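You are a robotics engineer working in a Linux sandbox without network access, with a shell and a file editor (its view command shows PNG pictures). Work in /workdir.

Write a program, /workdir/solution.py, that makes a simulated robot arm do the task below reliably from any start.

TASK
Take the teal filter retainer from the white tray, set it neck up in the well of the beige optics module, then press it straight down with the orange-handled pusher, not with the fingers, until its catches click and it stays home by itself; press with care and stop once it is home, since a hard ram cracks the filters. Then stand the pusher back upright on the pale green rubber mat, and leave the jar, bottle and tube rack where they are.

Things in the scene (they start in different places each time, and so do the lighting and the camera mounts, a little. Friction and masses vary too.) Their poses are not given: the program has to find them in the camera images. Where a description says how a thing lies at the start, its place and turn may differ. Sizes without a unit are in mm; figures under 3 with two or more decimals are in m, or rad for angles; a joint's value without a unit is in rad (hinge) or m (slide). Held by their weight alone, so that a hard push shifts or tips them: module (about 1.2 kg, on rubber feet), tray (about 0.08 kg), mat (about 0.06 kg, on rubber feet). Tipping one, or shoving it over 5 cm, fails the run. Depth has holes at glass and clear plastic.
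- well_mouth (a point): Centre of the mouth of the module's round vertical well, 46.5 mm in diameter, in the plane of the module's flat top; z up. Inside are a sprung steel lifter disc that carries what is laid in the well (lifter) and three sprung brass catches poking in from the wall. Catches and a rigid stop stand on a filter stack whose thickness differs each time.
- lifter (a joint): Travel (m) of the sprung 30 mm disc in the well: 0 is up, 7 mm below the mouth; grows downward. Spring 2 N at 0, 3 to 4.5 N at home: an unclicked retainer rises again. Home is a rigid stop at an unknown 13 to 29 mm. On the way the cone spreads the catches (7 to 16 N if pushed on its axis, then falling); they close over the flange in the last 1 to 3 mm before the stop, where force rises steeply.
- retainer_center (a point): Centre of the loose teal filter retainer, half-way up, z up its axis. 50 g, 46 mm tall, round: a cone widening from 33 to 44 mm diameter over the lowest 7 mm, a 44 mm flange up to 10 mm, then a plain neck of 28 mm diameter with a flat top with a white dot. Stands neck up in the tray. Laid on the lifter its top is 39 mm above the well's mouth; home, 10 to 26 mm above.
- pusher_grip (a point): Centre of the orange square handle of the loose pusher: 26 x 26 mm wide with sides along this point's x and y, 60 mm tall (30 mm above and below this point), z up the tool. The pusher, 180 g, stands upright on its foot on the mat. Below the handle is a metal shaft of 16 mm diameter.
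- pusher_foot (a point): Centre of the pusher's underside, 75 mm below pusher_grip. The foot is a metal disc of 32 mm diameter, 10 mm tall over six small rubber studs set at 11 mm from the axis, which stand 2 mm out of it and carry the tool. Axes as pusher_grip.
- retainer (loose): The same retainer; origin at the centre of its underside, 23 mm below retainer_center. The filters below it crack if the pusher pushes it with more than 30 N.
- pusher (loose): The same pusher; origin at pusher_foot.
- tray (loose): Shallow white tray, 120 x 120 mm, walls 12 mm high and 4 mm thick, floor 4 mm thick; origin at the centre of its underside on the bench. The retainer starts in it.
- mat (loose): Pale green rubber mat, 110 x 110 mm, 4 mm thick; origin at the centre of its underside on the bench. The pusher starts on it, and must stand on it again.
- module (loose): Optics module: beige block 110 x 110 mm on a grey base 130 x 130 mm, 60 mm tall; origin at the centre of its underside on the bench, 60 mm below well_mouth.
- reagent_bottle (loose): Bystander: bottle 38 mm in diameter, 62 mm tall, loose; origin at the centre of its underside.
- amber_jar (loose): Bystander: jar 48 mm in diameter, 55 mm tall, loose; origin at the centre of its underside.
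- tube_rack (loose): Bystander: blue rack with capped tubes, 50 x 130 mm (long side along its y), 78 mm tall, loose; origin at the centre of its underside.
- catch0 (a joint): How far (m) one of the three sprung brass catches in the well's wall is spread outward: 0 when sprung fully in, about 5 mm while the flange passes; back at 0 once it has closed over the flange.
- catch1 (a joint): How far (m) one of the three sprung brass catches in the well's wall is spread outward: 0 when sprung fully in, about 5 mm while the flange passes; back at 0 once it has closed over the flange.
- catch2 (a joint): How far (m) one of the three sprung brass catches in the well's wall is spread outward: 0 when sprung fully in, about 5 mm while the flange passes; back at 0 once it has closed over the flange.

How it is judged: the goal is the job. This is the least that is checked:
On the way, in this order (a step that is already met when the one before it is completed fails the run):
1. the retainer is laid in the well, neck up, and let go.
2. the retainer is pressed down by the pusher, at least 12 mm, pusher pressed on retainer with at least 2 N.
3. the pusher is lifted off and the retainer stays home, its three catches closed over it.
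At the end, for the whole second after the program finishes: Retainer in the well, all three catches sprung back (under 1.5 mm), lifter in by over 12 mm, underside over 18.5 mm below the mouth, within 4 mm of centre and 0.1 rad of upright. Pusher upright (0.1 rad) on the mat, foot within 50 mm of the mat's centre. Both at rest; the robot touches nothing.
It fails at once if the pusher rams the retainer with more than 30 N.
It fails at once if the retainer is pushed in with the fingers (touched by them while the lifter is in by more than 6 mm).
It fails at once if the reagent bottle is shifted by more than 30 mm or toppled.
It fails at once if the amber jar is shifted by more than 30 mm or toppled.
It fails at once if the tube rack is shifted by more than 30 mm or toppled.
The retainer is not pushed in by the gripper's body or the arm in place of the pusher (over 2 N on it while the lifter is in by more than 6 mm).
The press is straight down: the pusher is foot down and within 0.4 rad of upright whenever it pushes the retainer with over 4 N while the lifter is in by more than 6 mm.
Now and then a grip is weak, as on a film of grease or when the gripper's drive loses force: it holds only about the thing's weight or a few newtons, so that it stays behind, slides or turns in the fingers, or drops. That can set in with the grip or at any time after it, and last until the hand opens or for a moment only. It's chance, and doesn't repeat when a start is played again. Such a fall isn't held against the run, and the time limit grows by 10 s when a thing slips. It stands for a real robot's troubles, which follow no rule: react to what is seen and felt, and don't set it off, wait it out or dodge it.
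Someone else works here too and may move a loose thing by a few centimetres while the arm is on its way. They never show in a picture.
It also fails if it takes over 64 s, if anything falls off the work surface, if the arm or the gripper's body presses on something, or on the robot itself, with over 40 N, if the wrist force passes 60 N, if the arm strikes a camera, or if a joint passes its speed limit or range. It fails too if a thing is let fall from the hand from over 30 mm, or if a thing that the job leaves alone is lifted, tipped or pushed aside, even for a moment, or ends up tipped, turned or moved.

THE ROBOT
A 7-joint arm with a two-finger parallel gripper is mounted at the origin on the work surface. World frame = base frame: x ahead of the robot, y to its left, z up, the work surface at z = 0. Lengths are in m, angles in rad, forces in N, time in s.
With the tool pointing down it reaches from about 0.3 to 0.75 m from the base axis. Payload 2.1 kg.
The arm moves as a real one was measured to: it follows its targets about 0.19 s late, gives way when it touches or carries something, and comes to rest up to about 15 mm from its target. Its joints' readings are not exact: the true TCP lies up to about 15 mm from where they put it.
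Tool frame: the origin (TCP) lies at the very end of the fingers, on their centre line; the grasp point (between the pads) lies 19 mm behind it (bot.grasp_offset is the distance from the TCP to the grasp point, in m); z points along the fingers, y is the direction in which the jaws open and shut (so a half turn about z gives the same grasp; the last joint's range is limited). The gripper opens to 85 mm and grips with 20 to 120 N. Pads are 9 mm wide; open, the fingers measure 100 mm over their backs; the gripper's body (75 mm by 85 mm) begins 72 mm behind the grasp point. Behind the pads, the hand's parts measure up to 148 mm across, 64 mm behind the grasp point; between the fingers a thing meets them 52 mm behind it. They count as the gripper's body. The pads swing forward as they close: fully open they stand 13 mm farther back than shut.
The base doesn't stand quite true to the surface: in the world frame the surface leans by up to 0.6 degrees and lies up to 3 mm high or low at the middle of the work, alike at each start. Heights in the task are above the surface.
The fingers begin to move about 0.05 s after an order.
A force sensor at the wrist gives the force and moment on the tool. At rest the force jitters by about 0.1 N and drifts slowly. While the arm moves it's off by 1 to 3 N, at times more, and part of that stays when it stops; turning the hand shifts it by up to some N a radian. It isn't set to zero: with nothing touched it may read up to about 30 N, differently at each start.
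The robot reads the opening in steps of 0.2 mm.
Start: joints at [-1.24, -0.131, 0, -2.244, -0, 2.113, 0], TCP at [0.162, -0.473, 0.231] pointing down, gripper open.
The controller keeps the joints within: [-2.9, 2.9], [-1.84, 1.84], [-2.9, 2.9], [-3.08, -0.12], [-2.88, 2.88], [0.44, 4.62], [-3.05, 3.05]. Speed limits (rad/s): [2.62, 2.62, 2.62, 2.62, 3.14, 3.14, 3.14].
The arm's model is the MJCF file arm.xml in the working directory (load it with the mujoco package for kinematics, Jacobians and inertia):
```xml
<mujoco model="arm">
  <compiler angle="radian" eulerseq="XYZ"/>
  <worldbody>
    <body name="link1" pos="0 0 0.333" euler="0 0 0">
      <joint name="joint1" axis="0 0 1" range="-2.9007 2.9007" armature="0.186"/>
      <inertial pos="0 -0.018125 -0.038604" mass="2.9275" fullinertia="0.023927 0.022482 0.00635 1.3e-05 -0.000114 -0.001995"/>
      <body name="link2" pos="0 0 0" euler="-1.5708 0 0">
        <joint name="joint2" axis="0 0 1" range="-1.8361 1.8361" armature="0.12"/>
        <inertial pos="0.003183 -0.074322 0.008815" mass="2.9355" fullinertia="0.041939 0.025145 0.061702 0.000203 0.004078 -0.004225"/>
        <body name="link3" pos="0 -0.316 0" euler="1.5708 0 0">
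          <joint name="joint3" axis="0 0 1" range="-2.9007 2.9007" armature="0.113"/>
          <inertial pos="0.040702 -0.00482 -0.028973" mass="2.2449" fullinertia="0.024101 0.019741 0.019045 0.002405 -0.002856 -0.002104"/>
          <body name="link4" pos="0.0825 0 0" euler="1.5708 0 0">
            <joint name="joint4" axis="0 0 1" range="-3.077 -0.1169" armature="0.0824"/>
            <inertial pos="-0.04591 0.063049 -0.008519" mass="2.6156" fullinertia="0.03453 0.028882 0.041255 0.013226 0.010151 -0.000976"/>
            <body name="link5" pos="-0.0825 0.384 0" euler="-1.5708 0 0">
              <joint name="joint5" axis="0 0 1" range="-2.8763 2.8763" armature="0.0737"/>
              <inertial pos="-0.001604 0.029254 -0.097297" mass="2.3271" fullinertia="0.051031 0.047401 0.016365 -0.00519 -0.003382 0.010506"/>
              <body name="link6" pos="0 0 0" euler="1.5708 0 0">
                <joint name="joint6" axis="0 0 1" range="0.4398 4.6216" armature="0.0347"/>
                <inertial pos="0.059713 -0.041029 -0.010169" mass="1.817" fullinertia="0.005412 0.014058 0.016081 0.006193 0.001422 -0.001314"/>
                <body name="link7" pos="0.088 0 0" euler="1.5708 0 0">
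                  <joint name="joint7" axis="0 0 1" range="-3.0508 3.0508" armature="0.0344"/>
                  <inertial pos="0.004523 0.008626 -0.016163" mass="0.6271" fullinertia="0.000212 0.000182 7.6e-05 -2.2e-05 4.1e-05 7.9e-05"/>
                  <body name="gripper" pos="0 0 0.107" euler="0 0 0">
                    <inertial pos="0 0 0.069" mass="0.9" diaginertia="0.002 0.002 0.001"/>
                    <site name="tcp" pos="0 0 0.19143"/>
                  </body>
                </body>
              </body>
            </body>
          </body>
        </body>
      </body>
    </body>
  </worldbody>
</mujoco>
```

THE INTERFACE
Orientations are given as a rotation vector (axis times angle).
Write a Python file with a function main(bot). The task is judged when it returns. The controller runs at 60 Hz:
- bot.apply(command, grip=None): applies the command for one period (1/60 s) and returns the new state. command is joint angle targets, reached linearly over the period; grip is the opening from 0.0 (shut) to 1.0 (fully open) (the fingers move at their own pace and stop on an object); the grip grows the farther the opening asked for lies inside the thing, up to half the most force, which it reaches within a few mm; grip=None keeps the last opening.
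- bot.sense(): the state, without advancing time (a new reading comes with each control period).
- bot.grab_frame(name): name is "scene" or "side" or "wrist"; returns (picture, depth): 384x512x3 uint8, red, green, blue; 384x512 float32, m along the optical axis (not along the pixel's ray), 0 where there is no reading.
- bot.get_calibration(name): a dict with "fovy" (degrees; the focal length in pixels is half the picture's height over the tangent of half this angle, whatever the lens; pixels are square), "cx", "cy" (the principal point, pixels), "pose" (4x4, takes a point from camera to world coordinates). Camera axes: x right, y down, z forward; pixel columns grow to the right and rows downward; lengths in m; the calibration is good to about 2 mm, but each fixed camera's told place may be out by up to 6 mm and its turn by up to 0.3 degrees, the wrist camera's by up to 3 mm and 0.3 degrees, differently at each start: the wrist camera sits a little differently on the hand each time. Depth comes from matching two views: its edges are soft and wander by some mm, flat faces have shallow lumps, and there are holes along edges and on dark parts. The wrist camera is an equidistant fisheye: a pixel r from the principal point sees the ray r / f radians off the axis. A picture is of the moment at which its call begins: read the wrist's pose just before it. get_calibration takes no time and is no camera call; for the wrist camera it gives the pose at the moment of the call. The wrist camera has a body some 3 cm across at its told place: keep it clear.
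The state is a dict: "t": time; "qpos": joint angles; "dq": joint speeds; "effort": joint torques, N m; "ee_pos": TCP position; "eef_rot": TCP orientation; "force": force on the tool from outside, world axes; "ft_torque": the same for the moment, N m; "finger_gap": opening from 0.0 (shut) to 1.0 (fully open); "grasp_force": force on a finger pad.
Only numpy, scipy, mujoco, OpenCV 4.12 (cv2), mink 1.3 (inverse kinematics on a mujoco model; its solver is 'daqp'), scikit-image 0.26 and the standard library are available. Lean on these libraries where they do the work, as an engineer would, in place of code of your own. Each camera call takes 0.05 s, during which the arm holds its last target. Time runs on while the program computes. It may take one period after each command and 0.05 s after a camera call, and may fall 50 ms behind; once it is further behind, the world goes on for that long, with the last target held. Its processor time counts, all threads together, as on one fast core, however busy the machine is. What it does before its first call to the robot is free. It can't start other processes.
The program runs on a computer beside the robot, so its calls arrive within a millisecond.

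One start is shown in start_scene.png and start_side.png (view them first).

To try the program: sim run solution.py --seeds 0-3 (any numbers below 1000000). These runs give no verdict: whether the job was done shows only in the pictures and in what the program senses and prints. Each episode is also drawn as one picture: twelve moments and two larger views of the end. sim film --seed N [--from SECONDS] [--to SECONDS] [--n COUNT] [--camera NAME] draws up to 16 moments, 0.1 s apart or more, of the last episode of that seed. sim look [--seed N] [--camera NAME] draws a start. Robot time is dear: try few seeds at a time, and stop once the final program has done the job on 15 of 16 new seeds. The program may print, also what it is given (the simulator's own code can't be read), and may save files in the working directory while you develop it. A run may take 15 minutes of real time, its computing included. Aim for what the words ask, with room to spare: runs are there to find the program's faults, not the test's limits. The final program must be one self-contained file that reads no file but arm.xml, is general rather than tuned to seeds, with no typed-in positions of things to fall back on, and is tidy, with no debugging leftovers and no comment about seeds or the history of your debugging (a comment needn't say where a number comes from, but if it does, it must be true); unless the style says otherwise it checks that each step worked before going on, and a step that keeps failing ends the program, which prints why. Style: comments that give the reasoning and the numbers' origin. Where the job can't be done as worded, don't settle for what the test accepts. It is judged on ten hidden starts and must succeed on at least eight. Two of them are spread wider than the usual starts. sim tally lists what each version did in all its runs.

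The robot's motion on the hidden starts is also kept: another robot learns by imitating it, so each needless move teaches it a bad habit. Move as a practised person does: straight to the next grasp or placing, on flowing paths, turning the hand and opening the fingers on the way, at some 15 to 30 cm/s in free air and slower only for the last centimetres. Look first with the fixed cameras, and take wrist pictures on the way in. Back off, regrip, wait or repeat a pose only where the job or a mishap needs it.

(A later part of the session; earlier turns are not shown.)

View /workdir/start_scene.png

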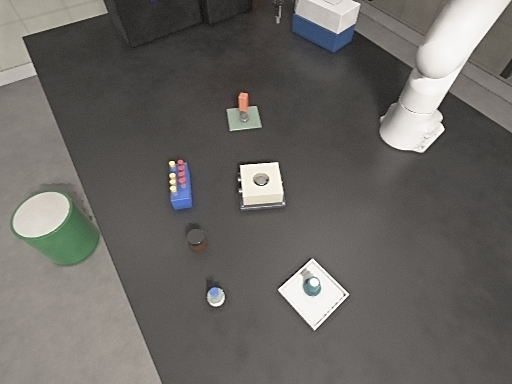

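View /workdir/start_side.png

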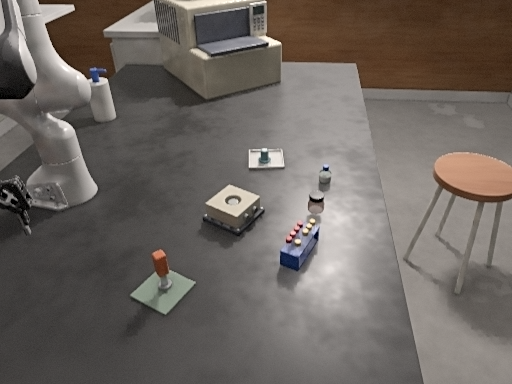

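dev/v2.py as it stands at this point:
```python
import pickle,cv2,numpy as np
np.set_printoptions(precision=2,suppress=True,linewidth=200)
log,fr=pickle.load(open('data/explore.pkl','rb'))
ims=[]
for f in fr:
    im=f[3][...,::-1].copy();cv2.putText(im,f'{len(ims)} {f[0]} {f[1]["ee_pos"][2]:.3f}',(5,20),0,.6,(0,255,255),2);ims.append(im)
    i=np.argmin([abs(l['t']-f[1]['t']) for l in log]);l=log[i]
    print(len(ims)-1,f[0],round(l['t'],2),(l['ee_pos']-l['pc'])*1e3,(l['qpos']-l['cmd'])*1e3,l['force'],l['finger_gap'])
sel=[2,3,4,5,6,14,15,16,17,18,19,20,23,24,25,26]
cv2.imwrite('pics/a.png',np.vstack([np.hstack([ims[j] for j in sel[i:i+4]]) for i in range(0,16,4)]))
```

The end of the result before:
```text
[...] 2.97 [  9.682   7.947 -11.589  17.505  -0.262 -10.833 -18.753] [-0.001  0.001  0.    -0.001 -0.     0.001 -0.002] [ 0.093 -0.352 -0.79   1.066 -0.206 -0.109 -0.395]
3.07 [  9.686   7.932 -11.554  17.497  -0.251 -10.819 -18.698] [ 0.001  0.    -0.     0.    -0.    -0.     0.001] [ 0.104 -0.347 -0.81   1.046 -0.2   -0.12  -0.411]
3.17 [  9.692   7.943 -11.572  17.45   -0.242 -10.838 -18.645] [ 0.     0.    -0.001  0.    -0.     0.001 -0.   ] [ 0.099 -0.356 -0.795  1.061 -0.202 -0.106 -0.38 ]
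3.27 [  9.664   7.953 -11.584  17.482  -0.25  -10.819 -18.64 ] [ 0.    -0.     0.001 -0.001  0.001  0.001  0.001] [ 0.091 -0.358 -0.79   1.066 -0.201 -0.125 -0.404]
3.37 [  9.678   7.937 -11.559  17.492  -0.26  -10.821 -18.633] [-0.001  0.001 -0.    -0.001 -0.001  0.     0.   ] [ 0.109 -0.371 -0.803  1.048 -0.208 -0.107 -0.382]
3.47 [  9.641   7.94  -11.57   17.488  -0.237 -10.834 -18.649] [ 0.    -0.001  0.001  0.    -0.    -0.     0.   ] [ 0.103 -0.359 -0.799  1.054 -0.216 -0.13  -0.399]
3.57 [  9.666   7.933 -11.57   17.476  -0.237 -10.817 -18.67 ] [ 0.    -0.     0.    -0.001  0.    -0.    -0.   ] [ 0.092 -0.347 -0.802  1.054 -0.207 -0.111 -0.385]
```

```bash
cd /workdir; cat > dev/id2.py <<'E'
exec(open('dev/id.py').read().split('for dl in')[0])
from scipy.signal import lfilter
tt=np.arange(t[0],t[-1]+1e-6,1/60)
idx=np.searchsorted(t,tt+1e-6)-1
def design(ci,Js):
    err=ci-q;N=len(t);cols=[]
    for v in(err,-dq):
        for j in range(7): a=np.zeros((N,7));a[:,j]=v[:,j];cols.append(a)
        for sl in(slice(0,3),slice(3,6)): J=Js[:,sl];cols.append(np.einsum('nij,ni->nj',J,np.einsum('nij,nj->ni',J,v)))
    for j in range(7): a=np.zeros((N,7));a[:,j]=1;cols.append(a)
    return np.stack(cols,-1).reshape(N*7,-1)
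def Jat(off):
    out=[]
    for qq in q:
        d.qpos[:]=qq;mujoco.mj_forward(m,d);J=np.zeros((6,7));p=d.site_xpos[0]-off*d.site_xmat[0].reshape(3,3)[:,2];mujoco.mj_jac(m,d,J[:3],J[3:],p,m.body('gripper').id);out.append(J)
    return np.array(out)
for off in(0,.19143):
 J2=Jat(off)
 for dl,tau in [(0,0),(2,0),(3,0),(3.5,0),(4,0),(5,0),(0,.05),(1,.04),(2,.025)]:
    cc=c[idx]
    if tau: a=np.exp(-1/60/tau);cc=lfilter([1-a],[1,-a],cc-cc[0],axis=0)+cc[0]
    ci=np.array([np.interp(t-dl/60,tt,cc[:,j]) for j in range(7)]).T
    A=design(ci,J2);y=(e-G).ravel();k=np.linalg.lstsq(A,y,rcond=None)[0]
    print(off,dl,tau,(y-A@k).std().round(3),k[:9].round(0),k[9:18].round(1))
M=[]
for qq,a in zip(q,ddq):
    d.qpos[:]=qq;mujoco.mj_forward(m,d);r=np.zeros(7);mujoco.mj_mulM(m,d,r,a);M.append(r)
R=e-G-np.array(M)
for j in range(7):
    print(j,[(round(np.median(R[mm,j]),2),round(R[mm,j].std(),2)) if mm.sum() else None for mm in(dq[:,j]>.015,dq[:,j]<-.015)])
E
python dev/id2.py
```

```text
0 0 0 0.294 [  28.   40.   92.   18. -286.   22.    9.  186.    3.] [ 6.7  6.8 20.4  3.5 -3.6  3.6  1.7 23.   0.6]
0 2 0 0.246 [  43.   47.   85.   21. -255.   23.   14.  243.    5.] [ 7.6  8.3 14.7  4.7 -3.7  3.5  2.2 25.4  0.7]
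0 3 0 0.214 [  60.   51.   79.   22. -233.   24.   16.  278.    5.] [ 9.   9.  12.6  5.1 -1.8  3.4  2.4 26.3  0.7]
0 3.5 0 0.203 [  71.   53.   77.   23. -221.   24.   17.  297.    5.] [ 9.8  9.3 12.7  5.2 -0.2  3.2  2.4 26.5  0.6]
0 4 0 0.201 [  81.   55.   75.   23. -203.   24.   17.  314.    5.] [10.3  9.6 13.   5.3  1.8  3.1  2.3 26.3  0.6]
0 5 0 0.242 [  95.   60.   74.   23. -166.   24.   17.  345.    5.] [10.3 10.2 17.2  5.3  7.5  2.8  2.  24.6  0.5]
0 0 0.05 0.242 [  48.   48.   82.   22. -265.   23.   14.  250.    5.] [ 8.   8.2 18.   4.6 -2.1  3.4  2.2 24.4  0.6]
0 1 0.04 0.229 [  56.   50.   80.   22. -251.   24.   15.  268.    5.] [ 8.6  8.6 16.3  4.9 -1.7  3.3  2.3 25.2  0.6]
0 2 0.025 0.218 [  61.   51.   79.   22. -239.   24.   16.  278.    5.] [ 9.1  8.9 14.3  5.1 -1.7  3.3  2.3 25.9  0.6]
0.19143 0 0 0.265 [ 13.  26.  74.  19. 167.  24.   8. 231.   5.] [ 3.9  4.9 16.1  3.6 -3.2  3.5  1.4 30.6  1. ]
0.19143 2 0 0.193 [ 19.  28.  65.  22. 125.  26.  11. 312.   8.] [ 4.   6.   7.4  4.7 -2.4  3.4  1.7 35.   1.3]
0.19143 3 0 0.132 [ 30.  28.  58.  23.  99.  26.  12. 366.  10.] [ 4.8  6.5  3.8  5.1 -1.   3.2  1.7 37.2  1.5]
0.19143 3.5 0 0.099 [ 37.  28.  55.  23.  87.  27.  12. 394.  11.] [ 5.4  6.8  3.4  5.2 -0.1  3.   1.7 37.9  1.6]
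0.19143 4 0 0.083 [ 43.  29.  53.  23.  78.  27.  12. 423.  12.] [ 5.7  7.2  3.5  5.3  1.   2.8  1.5 38.2  1.6]
0.19143 5 0 0.145 [ 51.  31.  52.  22.  70.  27.  11. 473.  13.] [ 5.7  8.1  8.9  5.3  3.8  2.4  1.2 36.5  1.6]
0.19143 0 0.05 0.185 [ 22.  28.  60.  22. 120.  26.  11. 324.   9.] [ 4.3  5.9 11.6  4.5 -2.2  3.2  1.6 34.   1.3]
0.19143 1 0.04 0.16 [ 27.  28.  58.  23. 106.  26.  12. 351.  10.] [ 4.6  6.3  9.   4.8 -1.5  3.1  1.7 35.5  1.4]
0.19143 2 0.025 0.139 [ 30.  28.  58.  23.  99.  26.  12. 365.  10.] [ 4.9  6.5  6.2  5.  -1.1  3.1  1.7 36.7  1.5]
0 [(np.float64(0.71), np.float64(0.28)), None]
1 [(np.float64(-0.16), np.float64(0.13)), (np.float64(-2.44), np.float64(0.17))]
2 [(np.float64(0.57), np.float64(0.4)), (np.float64(-0.35), np.float64(0.1))]
3 [(np.float64(1.13), np.float64(0.08)), (np.float64(-0.7), np.float64(0.11))]
4 [None, None]
5 [(np.float64(0.63), np.float64(0.02)), (np.float64(-0.52), np.float64(0.03))]
6 [(np.float64(0.4), np.float64(0.03)), (np.float64(-0.43), np.float64(0.03))]
```

```bash
cd /workdir; cat > dev/id3.py <<'E'
exec(open('dev/id2.py').read().split('for off in')[0])
J2=Jat(.19143)
k0=np.r_[40,30,50,25,35,25,10,400,15,4,6,5,5,3,2,1,37,2]
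for dl in (3.5,3.75,4,4.25,4.5):
    cc=c[idx];ci=np.array([np.interp(t-dl/60,tt,cc[:,j]) for j in range(7)]).T
    A=design(ci,J2);y=(e-G).ravel();r=(y-A[:,:18]@k0).reshape(-1,7);print(dl,r.mean(0),r.std(0))
    if dl==4: tau=(A[:,:18]@k0).reshape(-1,7)
M=[]
for qq,a in zip(q,ddq):
    d.qpos[:]=qq;mujoco.mj_forward(m,d);r=np.zeros(7);mujoco.mj_mulM(m,d,r,a);M.append(r)
R=tau-np.array(M)
for j in range(7):
    print(j,[(round(float(np.median(R[mm,j])),2),round(float(R[mm,j].std()),2)) if mm.sum() else None for mm in(dq[:,j]>.015,dq[:,j]<-.015)])
for k,(tag,s,cal,im,z) in enumerate(fr):
    f=192/np.tan(np.radians(cal['fovy'])/2);v,u=np.mgrid[:384,:512];x=(u-cal['cx'])/f;y=(v-cal['cy'])/f
    r=np.hypot(x,y)+1e-9;kk=np.tan(r)/r;P=np.dstack([x*kk*z,y*kk*z,z])@cal['pose'][:3,:3].T+cal['pose'][:3,3]
    Q=P[(z>0)&(abs(P[...,2])<.025)][::7];o=s['ee_pos'][:2]
    for i in range(6):
        A=np.c_[Q[:,:2]-o,np.ones(len(Q))];kp=np.linalg.lstsq(A,Q[:,2],rcond=None)[0];r=Q[:,2]-A@kp;sd=r.std();Q=Q[abs(r)<2.5*sd]
    H=P[...,2]-(P[...,:2]-o)@kp[:2]-kp[2];h=cv2.cvtColor(im,cv2.COLOR_RGB2HSV)
    mo=(abs(H-.06)<.004)&(h[...,2]>170)&(h[...,1]>15);pu=(H>.104)&(h[...,1]>80)&(h[...,0]<20)&(z>0)&(h[...,2]>170)
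    print(k,tag,kp*1e3,round(sd*1e3,2),'mod',mo.sum(),np.median(H[mo]).round(4) if mo.sum() else 0,np.median(h[mo],0) if mo.sum() else 0,'pus',(np.median(H[pu]).round(4),np.median(h[pu],0)) if pu.sum()>20 else 0)
    if k in(5,17,26,28): globals().setdefault('ims',[]).append(np.vstack([cv2.resize(a[130:310,180:380],None,fx=2.4,fy=2.4,interpolation=0) for a in(im[...,::-1],cv2.applyColorMap(np.uint8(np.clip(H*2000+15,0,255)),cv2.COLORMAP_TURBO)*(z>0)[...,None].astype(np.uint8),cv2.cvtColor(h[...,1],cv2.COLOR_GRAY2BGR))]))
cv2.imwrite('pics/a.png',np.hstack(ims))
E
python dev/id3.py
```

View /workdir/pics/a.png

```text
3.5 [-0.354 -0.152 -0.205 -0.196 -0.013 -0.067  0.036] [0.41  0.177 0.177 0.116 0.052 0.077 0.23 ]
3.75 [-0.316 -0.148 -0.177 -0.197 -0.012 -0.066  0.034] [0.302 0.146 0.129 0.104 0.04  0.074 0.189]
4 [-0.278 -0.144 -0.148 -0.197 -0.012 -0.065  0.032] [0.212 0.131 0.14  0.108 0.037 0.072 0.151]
4.25 [-0.24  -0.14  -0.119 -0.197 -0.011 -0.064  0.03 ] [0.167 0.137 0.2   0.125 0.044 0.069 0.119]
4.5 [-0.202 -0.136 -0.091 -0.198 -0.01  -0.064  0.029] [0.203 0.161 0.279 0.152 0.058 0.067 0.1  ]
0 [(1.29, 0.46), None]
1 [(0.07, 0.16), (-2.44, 0.2)]
2 [(0.45, 0.25), (-0.37, 0.07)]
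3 [(1.26, 0.13), (-0.54, 0.13)]
4 [None, None]
5 [(0.73, 0.07), (-0.54, 0.12)]
6 [(0.48, 0.33), (-0.5, 0.12)]
0 retmv [ -2.418 -19.895  -1.746] 0.83 mod 0 0 0 pus 0
1 retmv [  4.03  -21.434  -0.799] 0.8 mod 0 0 0 pus 0
2 retmv [ 14.734 -20.902   1.222] 0.78 mod 2851 0.0604 [ 21.  27. 223.] pus 0
3 retmv [ 20.668 -19.486   2.946] 0.75 mod 6478 0.0605 [ 21.  27. 217.] pus 0
4 ret [ 21.483 -19.195   3.301] 0.76 mod 6986 0.0605 [ 21.  26. 217.] pus 0
5 ret [ 21.742 -18.388   3.455] 0.72 mod 6611 0.0605 [ 21.  26. 213.] pus 0
6 ret [ 22.67  -17.512   3.638] 0.76 mod 4358 0.0604 [ 21.  27. 211.] pus 0
7 step [ 22.745 -17.406   3.639] 0.74 mod 4323 0.0604 [ 21.  27. 211.] pus 0
8 step [ 22.997 -17.39    3.683] 0.78 mod 4355 0.0603 [ 21.  27. 210.] pus 0
9 step [ 22.667 -17.403   3.642] 0.74 mod 4383 0.0604 [ 21.  27. 211.] pus 0
10 step [ 22.725 -17.416   3.663] 0.77 mod 4424 0.0604 [ 21.  27. 211.] pus 0
11 step [ 22.653 -17.533   3.644] 0.75 mod 4325 0.0605 [ 21.  27. 210.] pus 0
12 ret [ 21.47  -19.279   3.444] 0.75 mod 6950 0.0605 [ 21.  26. 217.] pus 0
13 modmv [ 21.425 -19.177   3.423] 0.76 mod 7034 0.0605 [ 21.  26. 217.] pus 0
14 modmv [ 23.813 -17.612   3.622] 0.76 mod 9172 0.0604 [ 21.  27. 218.] pus 0
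15 modmv [ 26.899 -14.313   3.899] 0.75 mod 11901 0.0605 [ 21.  28. 222.] pus 0
16 mod [ 27.988 -12.982   4.026] 0.75 mod 12087 0.0605 [ 21.  28. 223.] pus 0
17 mod [ 28.102 -11.53    4.126] 0.7 mod 17045 0.0605 [ 21.  28. 222.] pus 0
18 mod [ 28.206 -10.965   4.212] 0.68 mod 19119 0.0605 [ 21.  28. 222.] pus 0
19 mod [30.682 -8.412  4.344] 0.68 mod 17981 0.0605 [ 21.  28. 223.] pus 0
20 mod [ 24.071 -11.003   4.285] 0.69 mod 16782 0.0605 [ 21.  28. 223.] pus 0
21 mod [ 27.637 -13.319   4.042] 0.79 mod 10210 0.0605 [ 21.  28. 223.] pus 0
22 pusmv [ 27.789 -13.19    4.061] 0.8 mod 10188 0.0604 [ 21.  28. 223.] pus 0
23 pusmv [30.756 -8.611  4.619] 0.79 mod 8926 0.0605 [ 21.  28. 222.] pus 0
24 pusmv [33.188 -0.443  5.531] 0.78 mod 2886 0.0603 [ 21.  29. 216.] pus (np.float64(0.1094), array([ 15., 112., 255.]))
25 pus [33.84   1.907  6.195] 0.78 mod 574 0.0599 [ 21.  29. 207.] pus (np.float64(0.1095), array([ 15., 116., 255.]))
26 pus [33.549  2.694  6.261] 0.71 mod 45 0.0606 [ 16.  51. 196.] pus (np.float64(0.1094), array([ 12., 134., 248.]))
27 pus [33.413  2.68   6.283] 0.7 mod 49 0.0601 [ 17.  47. 192.] pus (np.float64(0.1094), array([ 13. , 126. , 252.5]))
28 pus [33.177  2.736  6.251] 0.71 mod 44 0.0613 [ 16.   48.5 193.5] pus (np.float64(0.1095), array([ 14., 123., 253.]))
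29 pus [33.221  2.652  6.254] 0.71 mod 55 0.06 [ 17.  48. 191.] pus (np.float64(0.1094), array([ 14., 122., 252.]))
```

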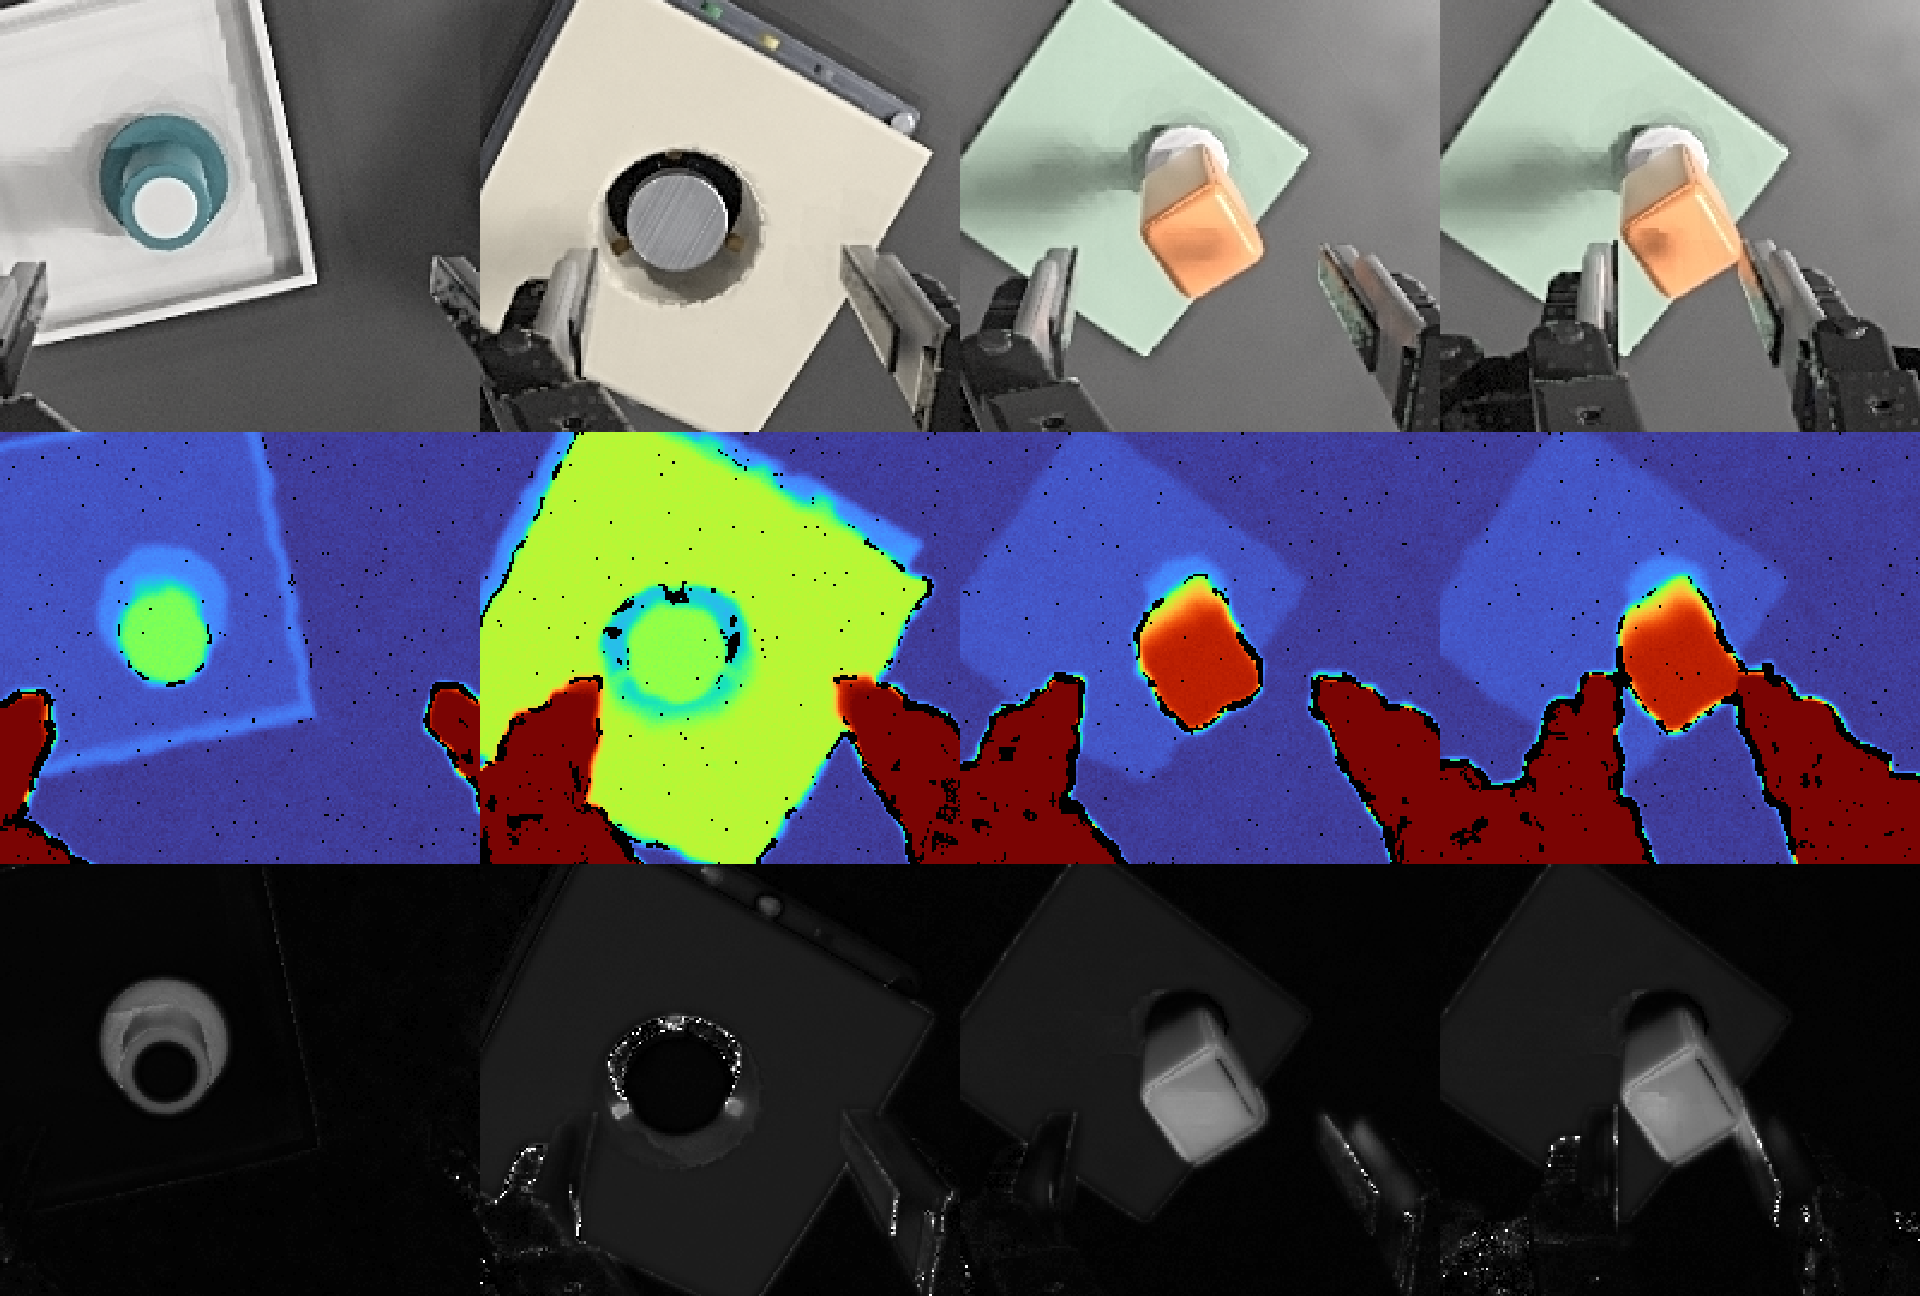

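```bash
cd /workdir; mkdir -p src; cat > src/arm.py <<'E'
# ---------------------------------------------------------------------------------------
# Motion
# ---------------------------------------------------------------------------------------
PERIOD = 1 / 60
SHUTTER = 0.05              # a camera call holds the arm's target this long

# The arm's servo, fitted to logged targets, angles and torques: springs and dampers on the
# joints plus a set at the flange, acting on a delayed target, against dry joint friction.
SERVO_DELAY = 0.07
JOINT_SPRING = np.diag([40., 30, 50, 25, 35, 25, 10])
JOINT_DAMPER = np.diag([4., 6, 5, 5, 3, 2, 1])
FLANGE_SPRING = np.diag([400.] * 3 + [15.] * 3)
FLANGE_DAMPER = np.diag([37.] * 3 + [2.] * 3)
JOINT_FRICTION = np.array([1.0, 1.2, 0.45, 0.9, 0.6, 0.6, 0.45])
JOINT_SAG = np.array([0, -1.2, 0, 0.35, 0, 0.1, 0])

X, Y, Z, YAW = range(4)     # a pose is x, y, height, yaw and a horizontal swing vector
POINT_DOWN = np.diag([1., -1, -1])


def ease(u):
    """Minimum-jerk progress, 0 to 1; its peak speed is 1.875 times its mean."""
    u = np.clip(u, 0, 1)
    return u ** 3 * (10 - 15 * u + 6 * u * u)


def attitude(pose):
    """The tool's axes: pointing down, turned by the yaw, then swung out of the vertical."""
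    turn = Rotation.from_rotvec([pose[4], pose[5], 0]) * Rotation.from_euler("z", pose[YAW])
    return turn.as_matrix() @ POINT_DOWN


class Strokes:
    """A sum of minimum-jerk strokes. They overlap freely, so corners are rounded and a
    goal can be corrected on the way without stopping."""

    def __init__(self, start):
        self.reset(start)

    def reset(self, value):
        self.goal = np.array(value, float)
        self.strokes = []

    def add(self, goal, start, duration):
        self.strokes.append((goal - self.goal, start, duration))
        self.goal = np.array(goal, float)

    def at(self, t):
        return self.goal - sum(step * (1 - ease((t - start) / duration))
                               for step, start, duration in self.strokes if t < start + duration)

    @property
    def end(self):
        return max((start + duration for _, start, duration in self.strokes), default=0.)


class Arm:
    """Follows a tool path whose heights and tilts are reckoned from the bench as the wrist
    camera sees it. The servo alone lags 0.19 s and sticks millimetres short, so its
    damping, inertia and friction are fed forward and what remains is fed back."""

    def __init__(self):
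        self.model = mujoco.MjModel.from_xml_path("arm.xml")
        self.flange = self.model.body("gripper").id
        self.ik = mink.Configuration(self.model)
        self.tool_task = mink.FrameTask("tcp", "site", position_cost=1., orientation_cost=0.5)
        # The spare freedom is spent on keeping joint 3 still, so the elbow stays up.
        self.posture_task = mink.PostureTask(self.model, cost=[1e-4, 1e-4, 1e-2] + [1e-4] * 4)

    def connect(self, bot):
        self.bot = bot
        self.state = bot.sense()
        self.ik.update(self.state["qpos"])
        self.posture_task.set_target(self.state["qpos"])
        axes = Rotation.from_rotvec(self.state["eef_rot"]).as_matrix()
        self.path = Strokes([*self.state["ee_pos"], np.arctan2(axes[1, 0], axes[0, 0]), 0, 0])
        self.bench = Strokes([0, 0, 0])     # its height under the TCP and its two slopes
        self.plan = deque([(self.now, self.ik.q)], maxlen=12)
        self.speed = np.zeros(7)
        self.acceleration = np.zeros(7)
        self.trim = JOINT_SAG.copy()
        self.opening = GAP_MAX
        self.load = 0.                      # weight carried, N
        self.push = None                    # downward force asked for while pressing, N
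        self.forces = deque(maxlen=6)

    @property
    def now(self):
        return self.state["t"]

    @property
    def tcp(self):
        return self.state["ee_pos"] - [0, 0, self.bench.goal[0]]

    @property
    def axes(self):
        level = Rotation.from_rotvec([*self.bench.goal[1:], 0])
        return (level.inv() * Rotation.from_rotvec(self.state["eef_rot"])).as_matrix()

    @property
    def gap(self):
        return self.state["finger_gap"] * GAP_MAX

    @property
    def force(self):
        """Wrist force averaged over 0.1 s; only its changes mean anything."""
        return np.mean(self.forces, axis=0)

    def solve(self, t):
        pose, (floor, *slope) = self.path.at(t), self.bench.at(t)
        axes = Rotation.from_rotvec([*slope, 0]).as_matrix() @ attitude(pose)
        self.tool_task.set_target(mink.SE3.from_rotation_and_translation(
            mink.SO3.from_matrix(axes), pose[:3] + [0, 0, floor]))
        for _ in range(2):
            change = mink.solve_ik(self.ik, [self.tool_task, self.posture_task], 1., "daqp",
                                   damping=1e-6)
            self.ik.integrate_inplace(change, 1.)
        return self.ik.q

    def step(self, hold=0.):
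        """One control period. A target about to be held for a picture is aimed at the
        middle of the hold, which keeps the motion even."""
        self.state = self.bot.sense()
        t = self.now + PERIOD + hold / 2
        q = self.solve(t)
        last_t, last_q = self.plan[-1]
        speed = (q - last_q) / (t - last_t)
        self.acceleration += 0.5 * ((speed - self.speed) / (t - last_t) - self.acceleration)
        self.speed = speed
        self.plan.append((t, q))

        data = self.ik.data
        flange, tool, inertial = np.zeros((6, 7)), np.zeros((6, 7)), np.zeros(7)
        mujoco.mj_forward(self.model, data)
        mujoco.mj_jacBody(self.model, data, flange[:3], flange[3:], self.flange)
        mujoco.mj_jacSite(self.model, data, tool[:3], tool[3:], 0)
        mujoco.mj_mulM(self.model, data, inertial, self.acceleration)
        spring = JOINT_SPRING + flange.T @ FLANGE_SPRING @ flange
        damper = JOINT_DAMPER + flange.T @ FLANGE_DAMPER @ flange

        times, angles = zip(*self.plan)
        due = [np.interp(self.now - SERVO_DELAY, times, a) for a in np.transpose(angles)]
        error = due - self.state["qpos"]
        sink = np.zeros(7)
        if self.push is not None:
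            # Pressing: the force asked for replaces the vertical part of the error.
            sink = np.linalg.pinv(tool)[:, Z] * (tool[Z] @ error)
            error = error - sink
        self.trim = np.clip(self.trim + KI * PERIOD * spring @ error, JOINT_SAG - 2, JOINT_SAG + 2)
        torque = (damper @ speed + inertial + self.trim
                  + FF * JOINT_FRICTION * np.tanh((speed + LAM * error) / V0)
                  + tool[Z] * (self.load - (self.push or 0.)))
        target = q - sink + KP * error + np.linalg.solve(spring, torque)
        limits = self.model.jnt_range
        target = np.clip(target, limits[:, 0] + 0.02, limits[:, 1] - 0.02)
        self.state = self.bot.apply(target, self.opening / GAP_MAX)
        self.forces.append(self.state["force"])

    def run_until(self, t):
        while self.now < t:
            self.step()

    def move(self, duration, start=None, **goal):
        """Adds a stroke to a new xy, z, yaw or swing."""
        pose = self.path.goal.copy()
        for name, value in goal.items():
            pose[{"xy": slice(0, 2), "z": Z, "yaw": YAW, "swing": slice(4, 6)}[name]] = value
        self.path.add(pose, self.now if start is None else start, duration)
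E
cat > dev/local.py <<'E'
import numpy as np, mujoco, mink, time
from collections import deque
from scipy.spatial.transform import Rotation
np.set_printoptions(precision=2,suppress=True,linewidth=200)
GAP_MAX=.085
exec(open('src/arm.py').read())
class Bot:
    def __init__(s,fs=1.,ext=None):
        s.m=m=mujoco.MjModel.from_xml_path('arm.xml');m.opt.timestep=1/600;m.opt.gravity[:]=0;s.d=mujoco.MjData(m)
        m.dof_frictionloss[:]=JOINT_FRICTION*fs;m.dof_solimp[:,0]=.99;m.dof_solimp[:,1]=.999;m.dof_solref[:,0]=.004;m.opt.noslip_iterations=3
        s.d.qpos[:]=[-1.24,-.131,0,-2.244,0,2.113,0];s.c=s.d.qpos.copy();s.buf=deque([s.c]*38,38);mujoco.mj_forward(m,s.d);s.ext=ext;s.F=0;s.log=[]
    def sense(s):
        d=s.d;return dict(t=d.time,qpos=d.qpos+np.random.randn(7)*1.5e-5,dq=d.qvel.copy(),ee_pos=d.site_xpos[0].copy(),eef_rot=Rotation.from_matrix(d.site_xmat[0].reshape(3,3)).as_rotvec(),force=np.array([0,0,s.F]),finger_gap=1)
    def apply(s,c,g=None):
        m,d=s.m,s.d
        for i in range(10):
            s.buf.append(s.c+(c-s.c)*(i+1)/10);J=np.zeros((6,7));mujoco.mj_jacBody(m,d,J[:3],J[3:],m.body('gripper').id)
            d.qfrc_applied[:]=(JOINT_SPRING+J.T@FLANGE_SPRING@J)@(s.buf[0]-d.qpos)-(JOINT_DAMPER+J.T@FLANGE_DAMPER@J)@d.qvel-JOINT_SAG*.7+[.2,0,0,0,.1,0,0]
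            if s.ext:
                mujoco.mj_jacSite(m,d,J[:3],J[3:],0);s.F=s.ext(d.site_xpos[0][2],J[2]@d.qvel);d.qfrc_applied[:]+=J[2]*s.F;s.log.append((d.time,d.site_xpos[0][2],s.F))
            mujoco.mj_step(m,d)
        s.c=np.array(c);return s.sense()
if __name__=='__main__':
  for KP,KI,FF,LAM,V0 in [(0,0,0,0,.02),(0,0,.9,0,.01),(.5,2,.9,0,.01),(.5,2,.9,3,.02),(.5,3,.8,5,.02),(.8,3,.9,3,.02),(.3,1.5,.9,6,.02),(.5,1.5,.9,10,.02),(.5,1.5,.8,6,.01),(1,4,.8,4,.02)]:
   out=[]
   for fs in(.8,1,1.25):
    b=Bot(fs);a=Arm();a.connect(b);E=[];fin=[];rest=[];t0=time.process_time();n=0
    for g in[(.53,-.25,.03,0),(.53,-.04,.07,.3),(.47,.33,.06,.8),(.53,-.04,.16,0)]:
        a.move(.8,z=.2);a.move(1.8,a.now+.4,xy=g[:2],yaw=g[3]);a.move(1.2,a.now+1.6,z=g[2]);a.move(.4,a.now+2.1,xy=np.array(g[:2])+[.002,-.002])
        while a.now<a.path.end+.1:
            n+=1
            if n%12==0: a.step(.05);[b.apply(b.c) for _ in range(3)];a.state=b.sense()
            a.step();E.append(np.linalg.norm(a.tcp-a.path.at(a.now-.07)[:3]))
        fin.append(np.linalg.norm(a.tcp-a.path.goal[:3]));p=[]
        for i in range(90): a.step();p.append(a.tcp-a.path.goal[:3])
        rest.append(np.abs(p[30:]).max())
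    out.append('max %.1f fin %.2f rest %.2f |'%(max(E)*1e3,max(fin)*1e3,max(rest)*1e3))
   print(KP,KI,FF,LAM,V0,*out)
  J=np.zeros((6,7));mujoco.mj_jacSite(b.m,b.d,J[:3],J[3:],0);x=np.zeros((1,7));mujoco.mj_solveM(b.m,b.d,x,J[2:3].copy());print('mass',1/(x@J[2]),(time.process_time()-t0)/n)
E
python dev/local.py
```

```text
0 0 0 0 0.02 max 7.3 fin 5.51 rest 4.90 | max 8.8 fin 6.70 rest 5.94 | max 11.4 fin 8.15 rest 7.19 |
0 0 0.9 0 0.01 max 10.9 fin 1.18 rest 1.16 | max 9.8 fin 2.02 rest 1.50 | max 8.4 fin 3.46 rest 2.75 |
0.5 2 0.9 0 0.01 max 10.0 fin 2.41 rest 2.15 | max 10.1 fin 2.65 rest 1.92 | max 9.8 fin 3.05 rest 2.20 |
0.5 2 0.9 3 0.02 max 10.1 fin 2.39 rest 1.42 | max 10.0 fin 2.59 rest 1.65 | max 9.6 fin 2.84 rest 1.61 |
0.5 3 0.8 5 0.02 max 11.1 fin 2.88 rest 0.84 | max 10.5 fin 3.07 rest 0.83 | max 9.7 fin 3.14 rest 0.93 |
0.8 3 0.9 3 0.02 max 11.9 fin 1.79 rest 1.24 | max 11.7 fin 2.43 rest 1.08 | max 11.0 fin 3.04 rest 1.09 |
0.3 1.5 0.9 6 0.02 max 8.6 fin 2.03 rest 1.25 | max 8.6 fin 2.22 rest 1.61 | max 8.4 fin 2.31 rest 1.62 |
0.5 1.5 0.9 10 0.02 max 9.1 fin 1.78 rest 0.85 | max 8.9 fin 2.13 rest 0.87 | max 8.7 fin 2.51 rest 0.94 |
0.5 1.5 0.8 6 0.01 max 8.6 fin 2.08 rest 0.67 | max 8.6 fin 2.31 rest 0.66 | max 8.5 fin 2.59 rest 0.87 |
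1 4 0.8 4 0.02 max 12.3 fin 1.23 rest 0.82 | max 11.8 fin 1.92 rest 0.86 | max 10.6 fin 2.35 rest 0.96 |
mass [5.49] 0.0015339688143939413
```

```bash
cd /workdir; cat > dev/l2.py <<'E'
exec(open('dev/local.py').read().split("if __name__")[0])
KP,KI,FF,LAM,V0=0,0,1,0,.005
b=Bot(1);a=Arm();a.connect(b);n=0
for g in[(.53,-.25,.03,0),(.53,-.04,.07,.3)]:
        a.move(.8,z=.2);a.move(1.8,a.now+.4,xy=g[:2],yaw=g[3]);a.move(1.2,a.now+1.6,z=g[2])
        while a.now<a.path.end+.4:
            n+=1
            a.step()
            if n%8==0: print(round(a.now,2),(a.tcp-a.path.at(a.now-.07)[:3])*1e3,(a.path.at(a.now-.06)-a.path.at(a.now-.07))[:3]*100,a.speed)
E
python dev/l2.py
```

```text
0.13 [ 0.   -0.    0.13] [ 0.    0.   -0.01] [-0.    0.02 -0.   -0.03 -0.    0.05  0.  ]
0.27 [ 0.01 -0.01  0.9 ] [ 0.    0.   -0.04] [-0.    0.06 -0.   -0.08 -0.    0.14  0.  ]
0.4 [-0.08  0.24  0.86] [ 0.    0.   -0.07] [-0.    0.08 -0.   -0.11 -0.    0.19  0.  ]
0.53 [-0.21  0.33  0.25] [ 0.01  0.   -0.07] [ 0.06  0.05  0.   -0.1  -0.    0.16 -0.03]
0.67 [-0.12  0.26 -0.13] [ 0.06  0.04 -0.04] [ 0.21 -0.03  0.   -0.1   0.    0.07 -0.1 ]
0.8 [0.74 0.51 0.19] [ 0.14  0.09 -0.01] [ 0.42 -0.09  0.   -0.1   0.    0.01 -0.18]
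0.93 [2.01 1.09 1.18] [0.23 0.14 0.  ] [ 0.62 -0.07  0.   -0.08  0.    0.01 -0.26]
1.07 [3.15 1.88 1.61] [0.3  0.18 0.  ] [ 0.79  0.01  0.    0.01  0.   -0.   -0.32]
1.2 [3.78 2.48 1.59] [0.36 0.22 0.  ] [ 0.88  0.16  0.    0.18  0.   -0.02 -0.38]
1.33 [4.24 2.01 1.36] [0.38 0.23 0.  ] [ 0.86  0.31  0.    0.35 -0.   -0.05 -0.43]
1.47 [4.25 1.04 0.95] [0.37 0.23 0.  ] [ 0.76  0.41  0.    0.49 -0.   -0.08 -0.45]
1.6 [3.95 0.1  0.67] [0.33 0.2  0.  ] [ 0.6   0.44  0.    0.54 -0.   -0.11 -0.43]
1.73 [ 3.46 -0.32  0.77] [ 0.27  0.16 -0.01] [ 0.42  0.42  0.    0.44 -0.   -0.02 -0.36]
1.87 [ 2.78 -0.15  1.45] [ 0.18  0.11 -0.08] [ 0.25  0.39  0.    0.19 -0.    0.2  -0.24]
2.0 [1.89 0.23 1.13] [ 0.1   0.06 -0.17] [ 0.11  0.38  0.   -0.05 -0.    0.43 -0.11]
2.13 [1.36 0.18 0.14] [ 0.03  0.02 -0.24] [ 0.02  0.39  0.   -0.18 -0.    0.57 -0.02]
2.27 [ 0.4   0.12 -1.43] [ 0.    0.   -0.27] [-0.    0.44  0.   -0.13 -0.    0.57  0.  ]
2.4 [ 0.18  0.22 -2.26] [ 0.    0.   -0.24] [-0.    0.4   0.   -0.05 -0.    0.45  0.  ]
2.53 [ 0.42  0.11 -2.11] [ 0.    0.   -0.17] [-0.    0.26  0.   -0.01 -0.    0.27  0.  ]
2.67 [ 0.53  0.05 -1.1 ] [ 0.    0.   -0.08] [-0.    0.09  0.    0.   -0.    0.09  0.  ]
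2.8 [0.61 0.02 0.59] [ 0.    0.   -0.01] [-0.  0.  0.  0. -0.  0.  0.]
2.93 [ 0.7  -0.03  0.93] [0. 0. 0.] [-0.  0. -0.  0.  0.  0. -0.]
3.07 [ 0.7  -0.03  0.93] [0. 0. 0.] [-0. -0. -0. -0.  0.  0. -0.]
3.2 [ 0.7  -0.03  0.93] [0. 0. 0.] [ 0.  0.  0.  0. -0. -0.  0.]
3.33 [ 0.7  -0.02  0.73] [0.   0.   0.02] [ 0.   -0.18 -0.   -0.    0.   -0.18 -0.  ]
3.47 [ 0.28  0.17 -0.85] [0.  0.  0.2] [ 0.   -0.54 -0.    0.05  0.   -0.59 -0.  ]
3.6 [0.39 0.12 1.39] [0.   0.   0.37] [ 0.   -0.65 -0.    0.22  0.   -0.87 -0.  ]
3.73 [ 1.   -0.2   6.39] [0.   0.   0.39] [ 0.02 -0.47 -0.    0.31  0.   -0.78  0.  ]
3.87 [ 1.01 -0.42  8.37] [0.   0.03 0.25] [ 0.07 -0.24  0.    0.12  0.   -0.35  0.01]
4.0 [0.78 0.15 5.46] [0.   0.07 0.05] [ 0.15 -0.12  0.   -0.14  0.    0.02  0.01]
4.13 [ 0.28  1.19 -0.  ] [0.   0.12 0.  ] [ 0.23 -0.16  0.   -0.21  0.    0.05  0.03]
4.27 [ 0.37  1.98 -1.94] [0.   0.17 0.  ] [ 0.3  -0.18  0.   -0.24  0.    0.06  0.04]
4.4 [ 0.52  2.59 -0.35] [0.  0.2 0. ] [ 0.36 -0.19  0.   -0.24  0.    0.05  0.06]
4.53 [0.47 3.07 1.21] [0.   0.22 0.  ] [ 0.38 -0.16  0.   -0.21  0.    0.04  0.07]
4.67 [0.31 3.25 1.63] [0.   0.21 0.  ] [ 0.37 -0.13  0.   -0.16  0.    0.03  0.08]
4.8 [0.18 3.09 1.34] [0.   0.19 0.  ] [ 0.33 -0.08  0.   -0.1   0.    0.02  0.07]
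4.93 [0.11 2.67 1.04] [ 0.    0.16 -0.01] [ 0.26 -0.02  0.   -0.09  0.    0.07  0.06]
5.07 [0.09 2.09 1.31] [ 0.    0.11 -0.06] [ 0.17  0.08  0.   -0.14 -0.    0.21  0.04]
5.2 [-0.04  1.47  1.06] [ 0.    0.06 -0.12] [ 0.08  0.19  0.   -0.18 -0.    0.37  0.02]
5.33 [-0.12  0.87  0.04] [ 0.    0.02 -0.18] [ 0.02  0.29  0.   -0.19 -0.    0.48  0.  ]
5.47 [-0.04  0.41 -1.03] [ 0.   0.  -0.2] [-0.    0.34  0.   -0.15 -0.    0.49  0.  ]
5.6 [ 0.16  0.39 -1.6 ] [ 0.    0.   -0.19] [-0.    0.32  0.   -0.09 -0.    0.41  0.  ]
5.73 [ 0.29  0.38 -1.48] [ 0.    0.   -0.14] [-0.    0.22  0.   -0.04 -0.    0.26  0.  ]
5.87 [ 0.28  0.38 -0.71] [ 0.    0.   -0.07] [-0.    0.09  0.   -0.01 -0.    0.1   0.  ]
6.0 [0.22 0.38 0.54] [ 0.    0.   -0.01] [-0.  0.  0. -0. -0.  0.  0.]
6.13 [0.31 0.38 0.99] [0. 0. 0.] [-0.  0.  0. -0. -0.  0.  0.]
6.27 [0.31 0.38 0.99] [0. 0. 0.] [-0. -0. -0. -0. -0.  0.  0.]
6.4 [0.31 0.38 0.99] [0. 0. 0.] [ 0.  0.  0.  0.  0.  0. -0.]
```

```bash
cd /workdir; python - <<'E'
s=open('src/arm.py').read()
a=s.index('    def solve(self, t):');b=s.index('    def run_until')
s=s[:a]+'''    def reference(self, t):
        """Where the path wants the tool at time t, in the frame of the joint readings."""
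        pose, (floor, *slope) = self.path.at(t), self.bench.at(t)
        axes = Rotation.from_rotvec([*slope, 0]).as_matrix() @ attitude(pose)
        return pose[:3] + [0, 0, floor], axes

    def twist(self, t0, t1):
        (p0, r0), (p1, r1) = self.reference(t0), self.reference(t1)
        return np.r_[p1 - p0, Rotation.from_matrix(r1 @ r0.T).as_rotvec()] / (t1 - t0)

    def step(self, hold=0.):
        """One control period. A target about to be held for a picture is aimed at the
        middle of the hold, which keeps the motion even."""
        self.state = self.bot.sense()
        t = self.now + PERIOD + hold / 2
        position, axes = self.reference(t)
        self.tool_task.set_target(
            mink.SE3.from_rotation_and_translation(mink.SO3.from_matrix(axes), position))
        for _ in range(2):
            change = mink.solve_ik(self.ik, [self.tool_task, self.posture_task], 1., "daqp",
                                   damping=1e-6)
            self.ik.integrate_inplace(change, 1.)
        q, data = self.ik.q, self.ik.data
        self.plan.append((t, q))

        flange, tool, inertial = np.zeros((6, 7)), np.zeros((6, 7)), np.zeros(7)
        mujoco.mj_forward(self.model, data)
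        mujoco.mj_jacBody(self.model, data, flange[:3], flange[3:], self.flange)
        mujoco.mj_jacSite(self.model, data, tool[:3], tool[3:], 0)
        spring = JOINT_SPRING + flange.T @ FLANGE_SPRING @ flange
        damper = JOINT_DAMPER + flange.T @ FLANGE_DAMPER @ flange
        to_joints = np.linalg.solve(tool.T @ tool + np.diag(POSTURE_COST ** 2 + 1e-6), tool.T)
        h = 2 * PERIOD
        before, after = to_joints @ self.twist(t - h, t), to_joints @ self.twist(t, t + h)
        speed = (before + after) / 2
        mujoco.mj_mulM(self.model, data, inertial, (after - before) / h)

        times, angles = zip(*self.plan)
        due = [np.interp(self.now - SERVO_DELAY, times, a) for a in np.transpose(angles)]
        error = due - self.state["qpos"]
        sink = np.zeros(7)
        if self.push is not None:
            # Pressing: the force asked for replaces the vertical part of the error.
            sink = to_joints[:, Z] * (tool[Z] @ error)
            error = error - sink
        # The integral trims what is static; at speed the error is mostly one of timing.
        rate = KI / (1 + speed @ speed / 0.3 ** 2)
        self.trim = np.clip(self.trim + rate * PERIOD * spring @ error,
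                            JOINT_SAG - 1.5 * JOINT_FRICTION, JOINT_SAG + 1.5 * JOINT_FRICTION)
        torque = (damper @ speed + inertial + self.trim
                  + FF * JOINT_FRICTION * np.tanh((speed + LAM * error) / V0)
                  + tool[Z] * (self.load - (self.push or 0.)))
        target = q - sink + KP * error + np.linalg.solve(spring, torque)
        limits = self.model.jnt_range
        target = np.clip(target, limits[:, 0] + 0.02, limits[:, 1] - 0.02)
        self.state = self.bot.apply(target, self.opening / GAP_MAX)
        self.forces.append(self.state["force"])

'''+s[b:]
s=s.replace('''        # The spare freedom is spent on keeping joint 3 still, so the elbow stays up.
        self.posture_task = mink.PostureTask(self.model, cost=[1e-4, 1e-4, 1e-2] + [1e-4] * 4)''','''        self.posture_task = mink.PostureTask(self.model, cost=POSTURE_COST)''')
s=s.replace('''X, Y, Z, YAW =''','''# The arm's spare freedom is spent on keeping joint 3 still, so the elbow stays up.
POSTURE_COST = np.array([1e-4, 1e-4, 1e-2, 1e-4, 1e-4, 1e-4, 1e-4])

X, Y, Z, YAW =''')
s=s.replace('''        self.speed = np.zeros(7)
        self.acceleration = np.zeros(7)
''','')
open('src/arm.py','w').write(s)
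E
sed -i 's/\[s.c\]\*38,38/[s.c]*42,42/' dev/local.py; python dev/local.py
```

```text
0 0 0 0 0.02 max 8.7 fin 5.86 rest 5.19 | max 10.1 fin 7.05 rest 6.22 | max 12.4 fin 8.48 rest 7.47 |
0 0 0.9 0 0.01 max 4.3 fin 1.67 rest 1.51 | max 4.2 fin 2.42 rest 1.90 | max 5.6 fin 3.74 rest 3.15 |
0.5 2 0.9 0 0.01 max 3.2 fin 1.04 rest 0.85 | max 2.6 fin 1.01 rest 0.61 | max 5.0 fin 1.17 rest 0.88 |
0.5 2 0.9 3 0.02 max 3.1 fin 0.75 rest 0.58 | max 2.9 fin 0.91 rest 0.67 | max 5.1 fin 1.11 rest 0.89 |
0.5 3 0.8 5 0.02 max 3.0 fin 0.79 rest 0.64 | max 3.3 fin 0.82 rest 0.74 | max 6.9 fin 1.04 rest 0.79 |
0.8 3 0.9 3 0.02 max 3.3 fin 0.66 rest 0.57 | max 2.7 fin 0.78 rest 0.54 | max 5.6 fin 1.00 rest 0.87 |
0.3 1.5 0.9 6 0.02 max 3.4 fin 0.82 rest 0.51 | max 2.9 fin 1.01 rest 0.75 | max 4.7 fin 1.20 rest 1.07 |
0.5 1.5 0.9 10 0.02 max 3.1 fin 0.54 rest 0.45 | max 2.6 fin 0.97 rest 0.65 | max 4.1 fin 1.22 rest 1.09 |
0.5 1.5 0.8 6 0.01 max 2.5 fin 0.52 rest 0.45 | max 3.0 fin 1.07 rest 0.68 | max 5.3 fin 1.41 rest 0.96 |
1 4 0.8 4 0.02 max 2.4 fin 0.58 rest 0.38 | max 3.3 fin 0.60 rest 0.36 | max 6.7 fin 0.83 rest 0.73 |
mass [5.5] 0.0019806230056818234
```

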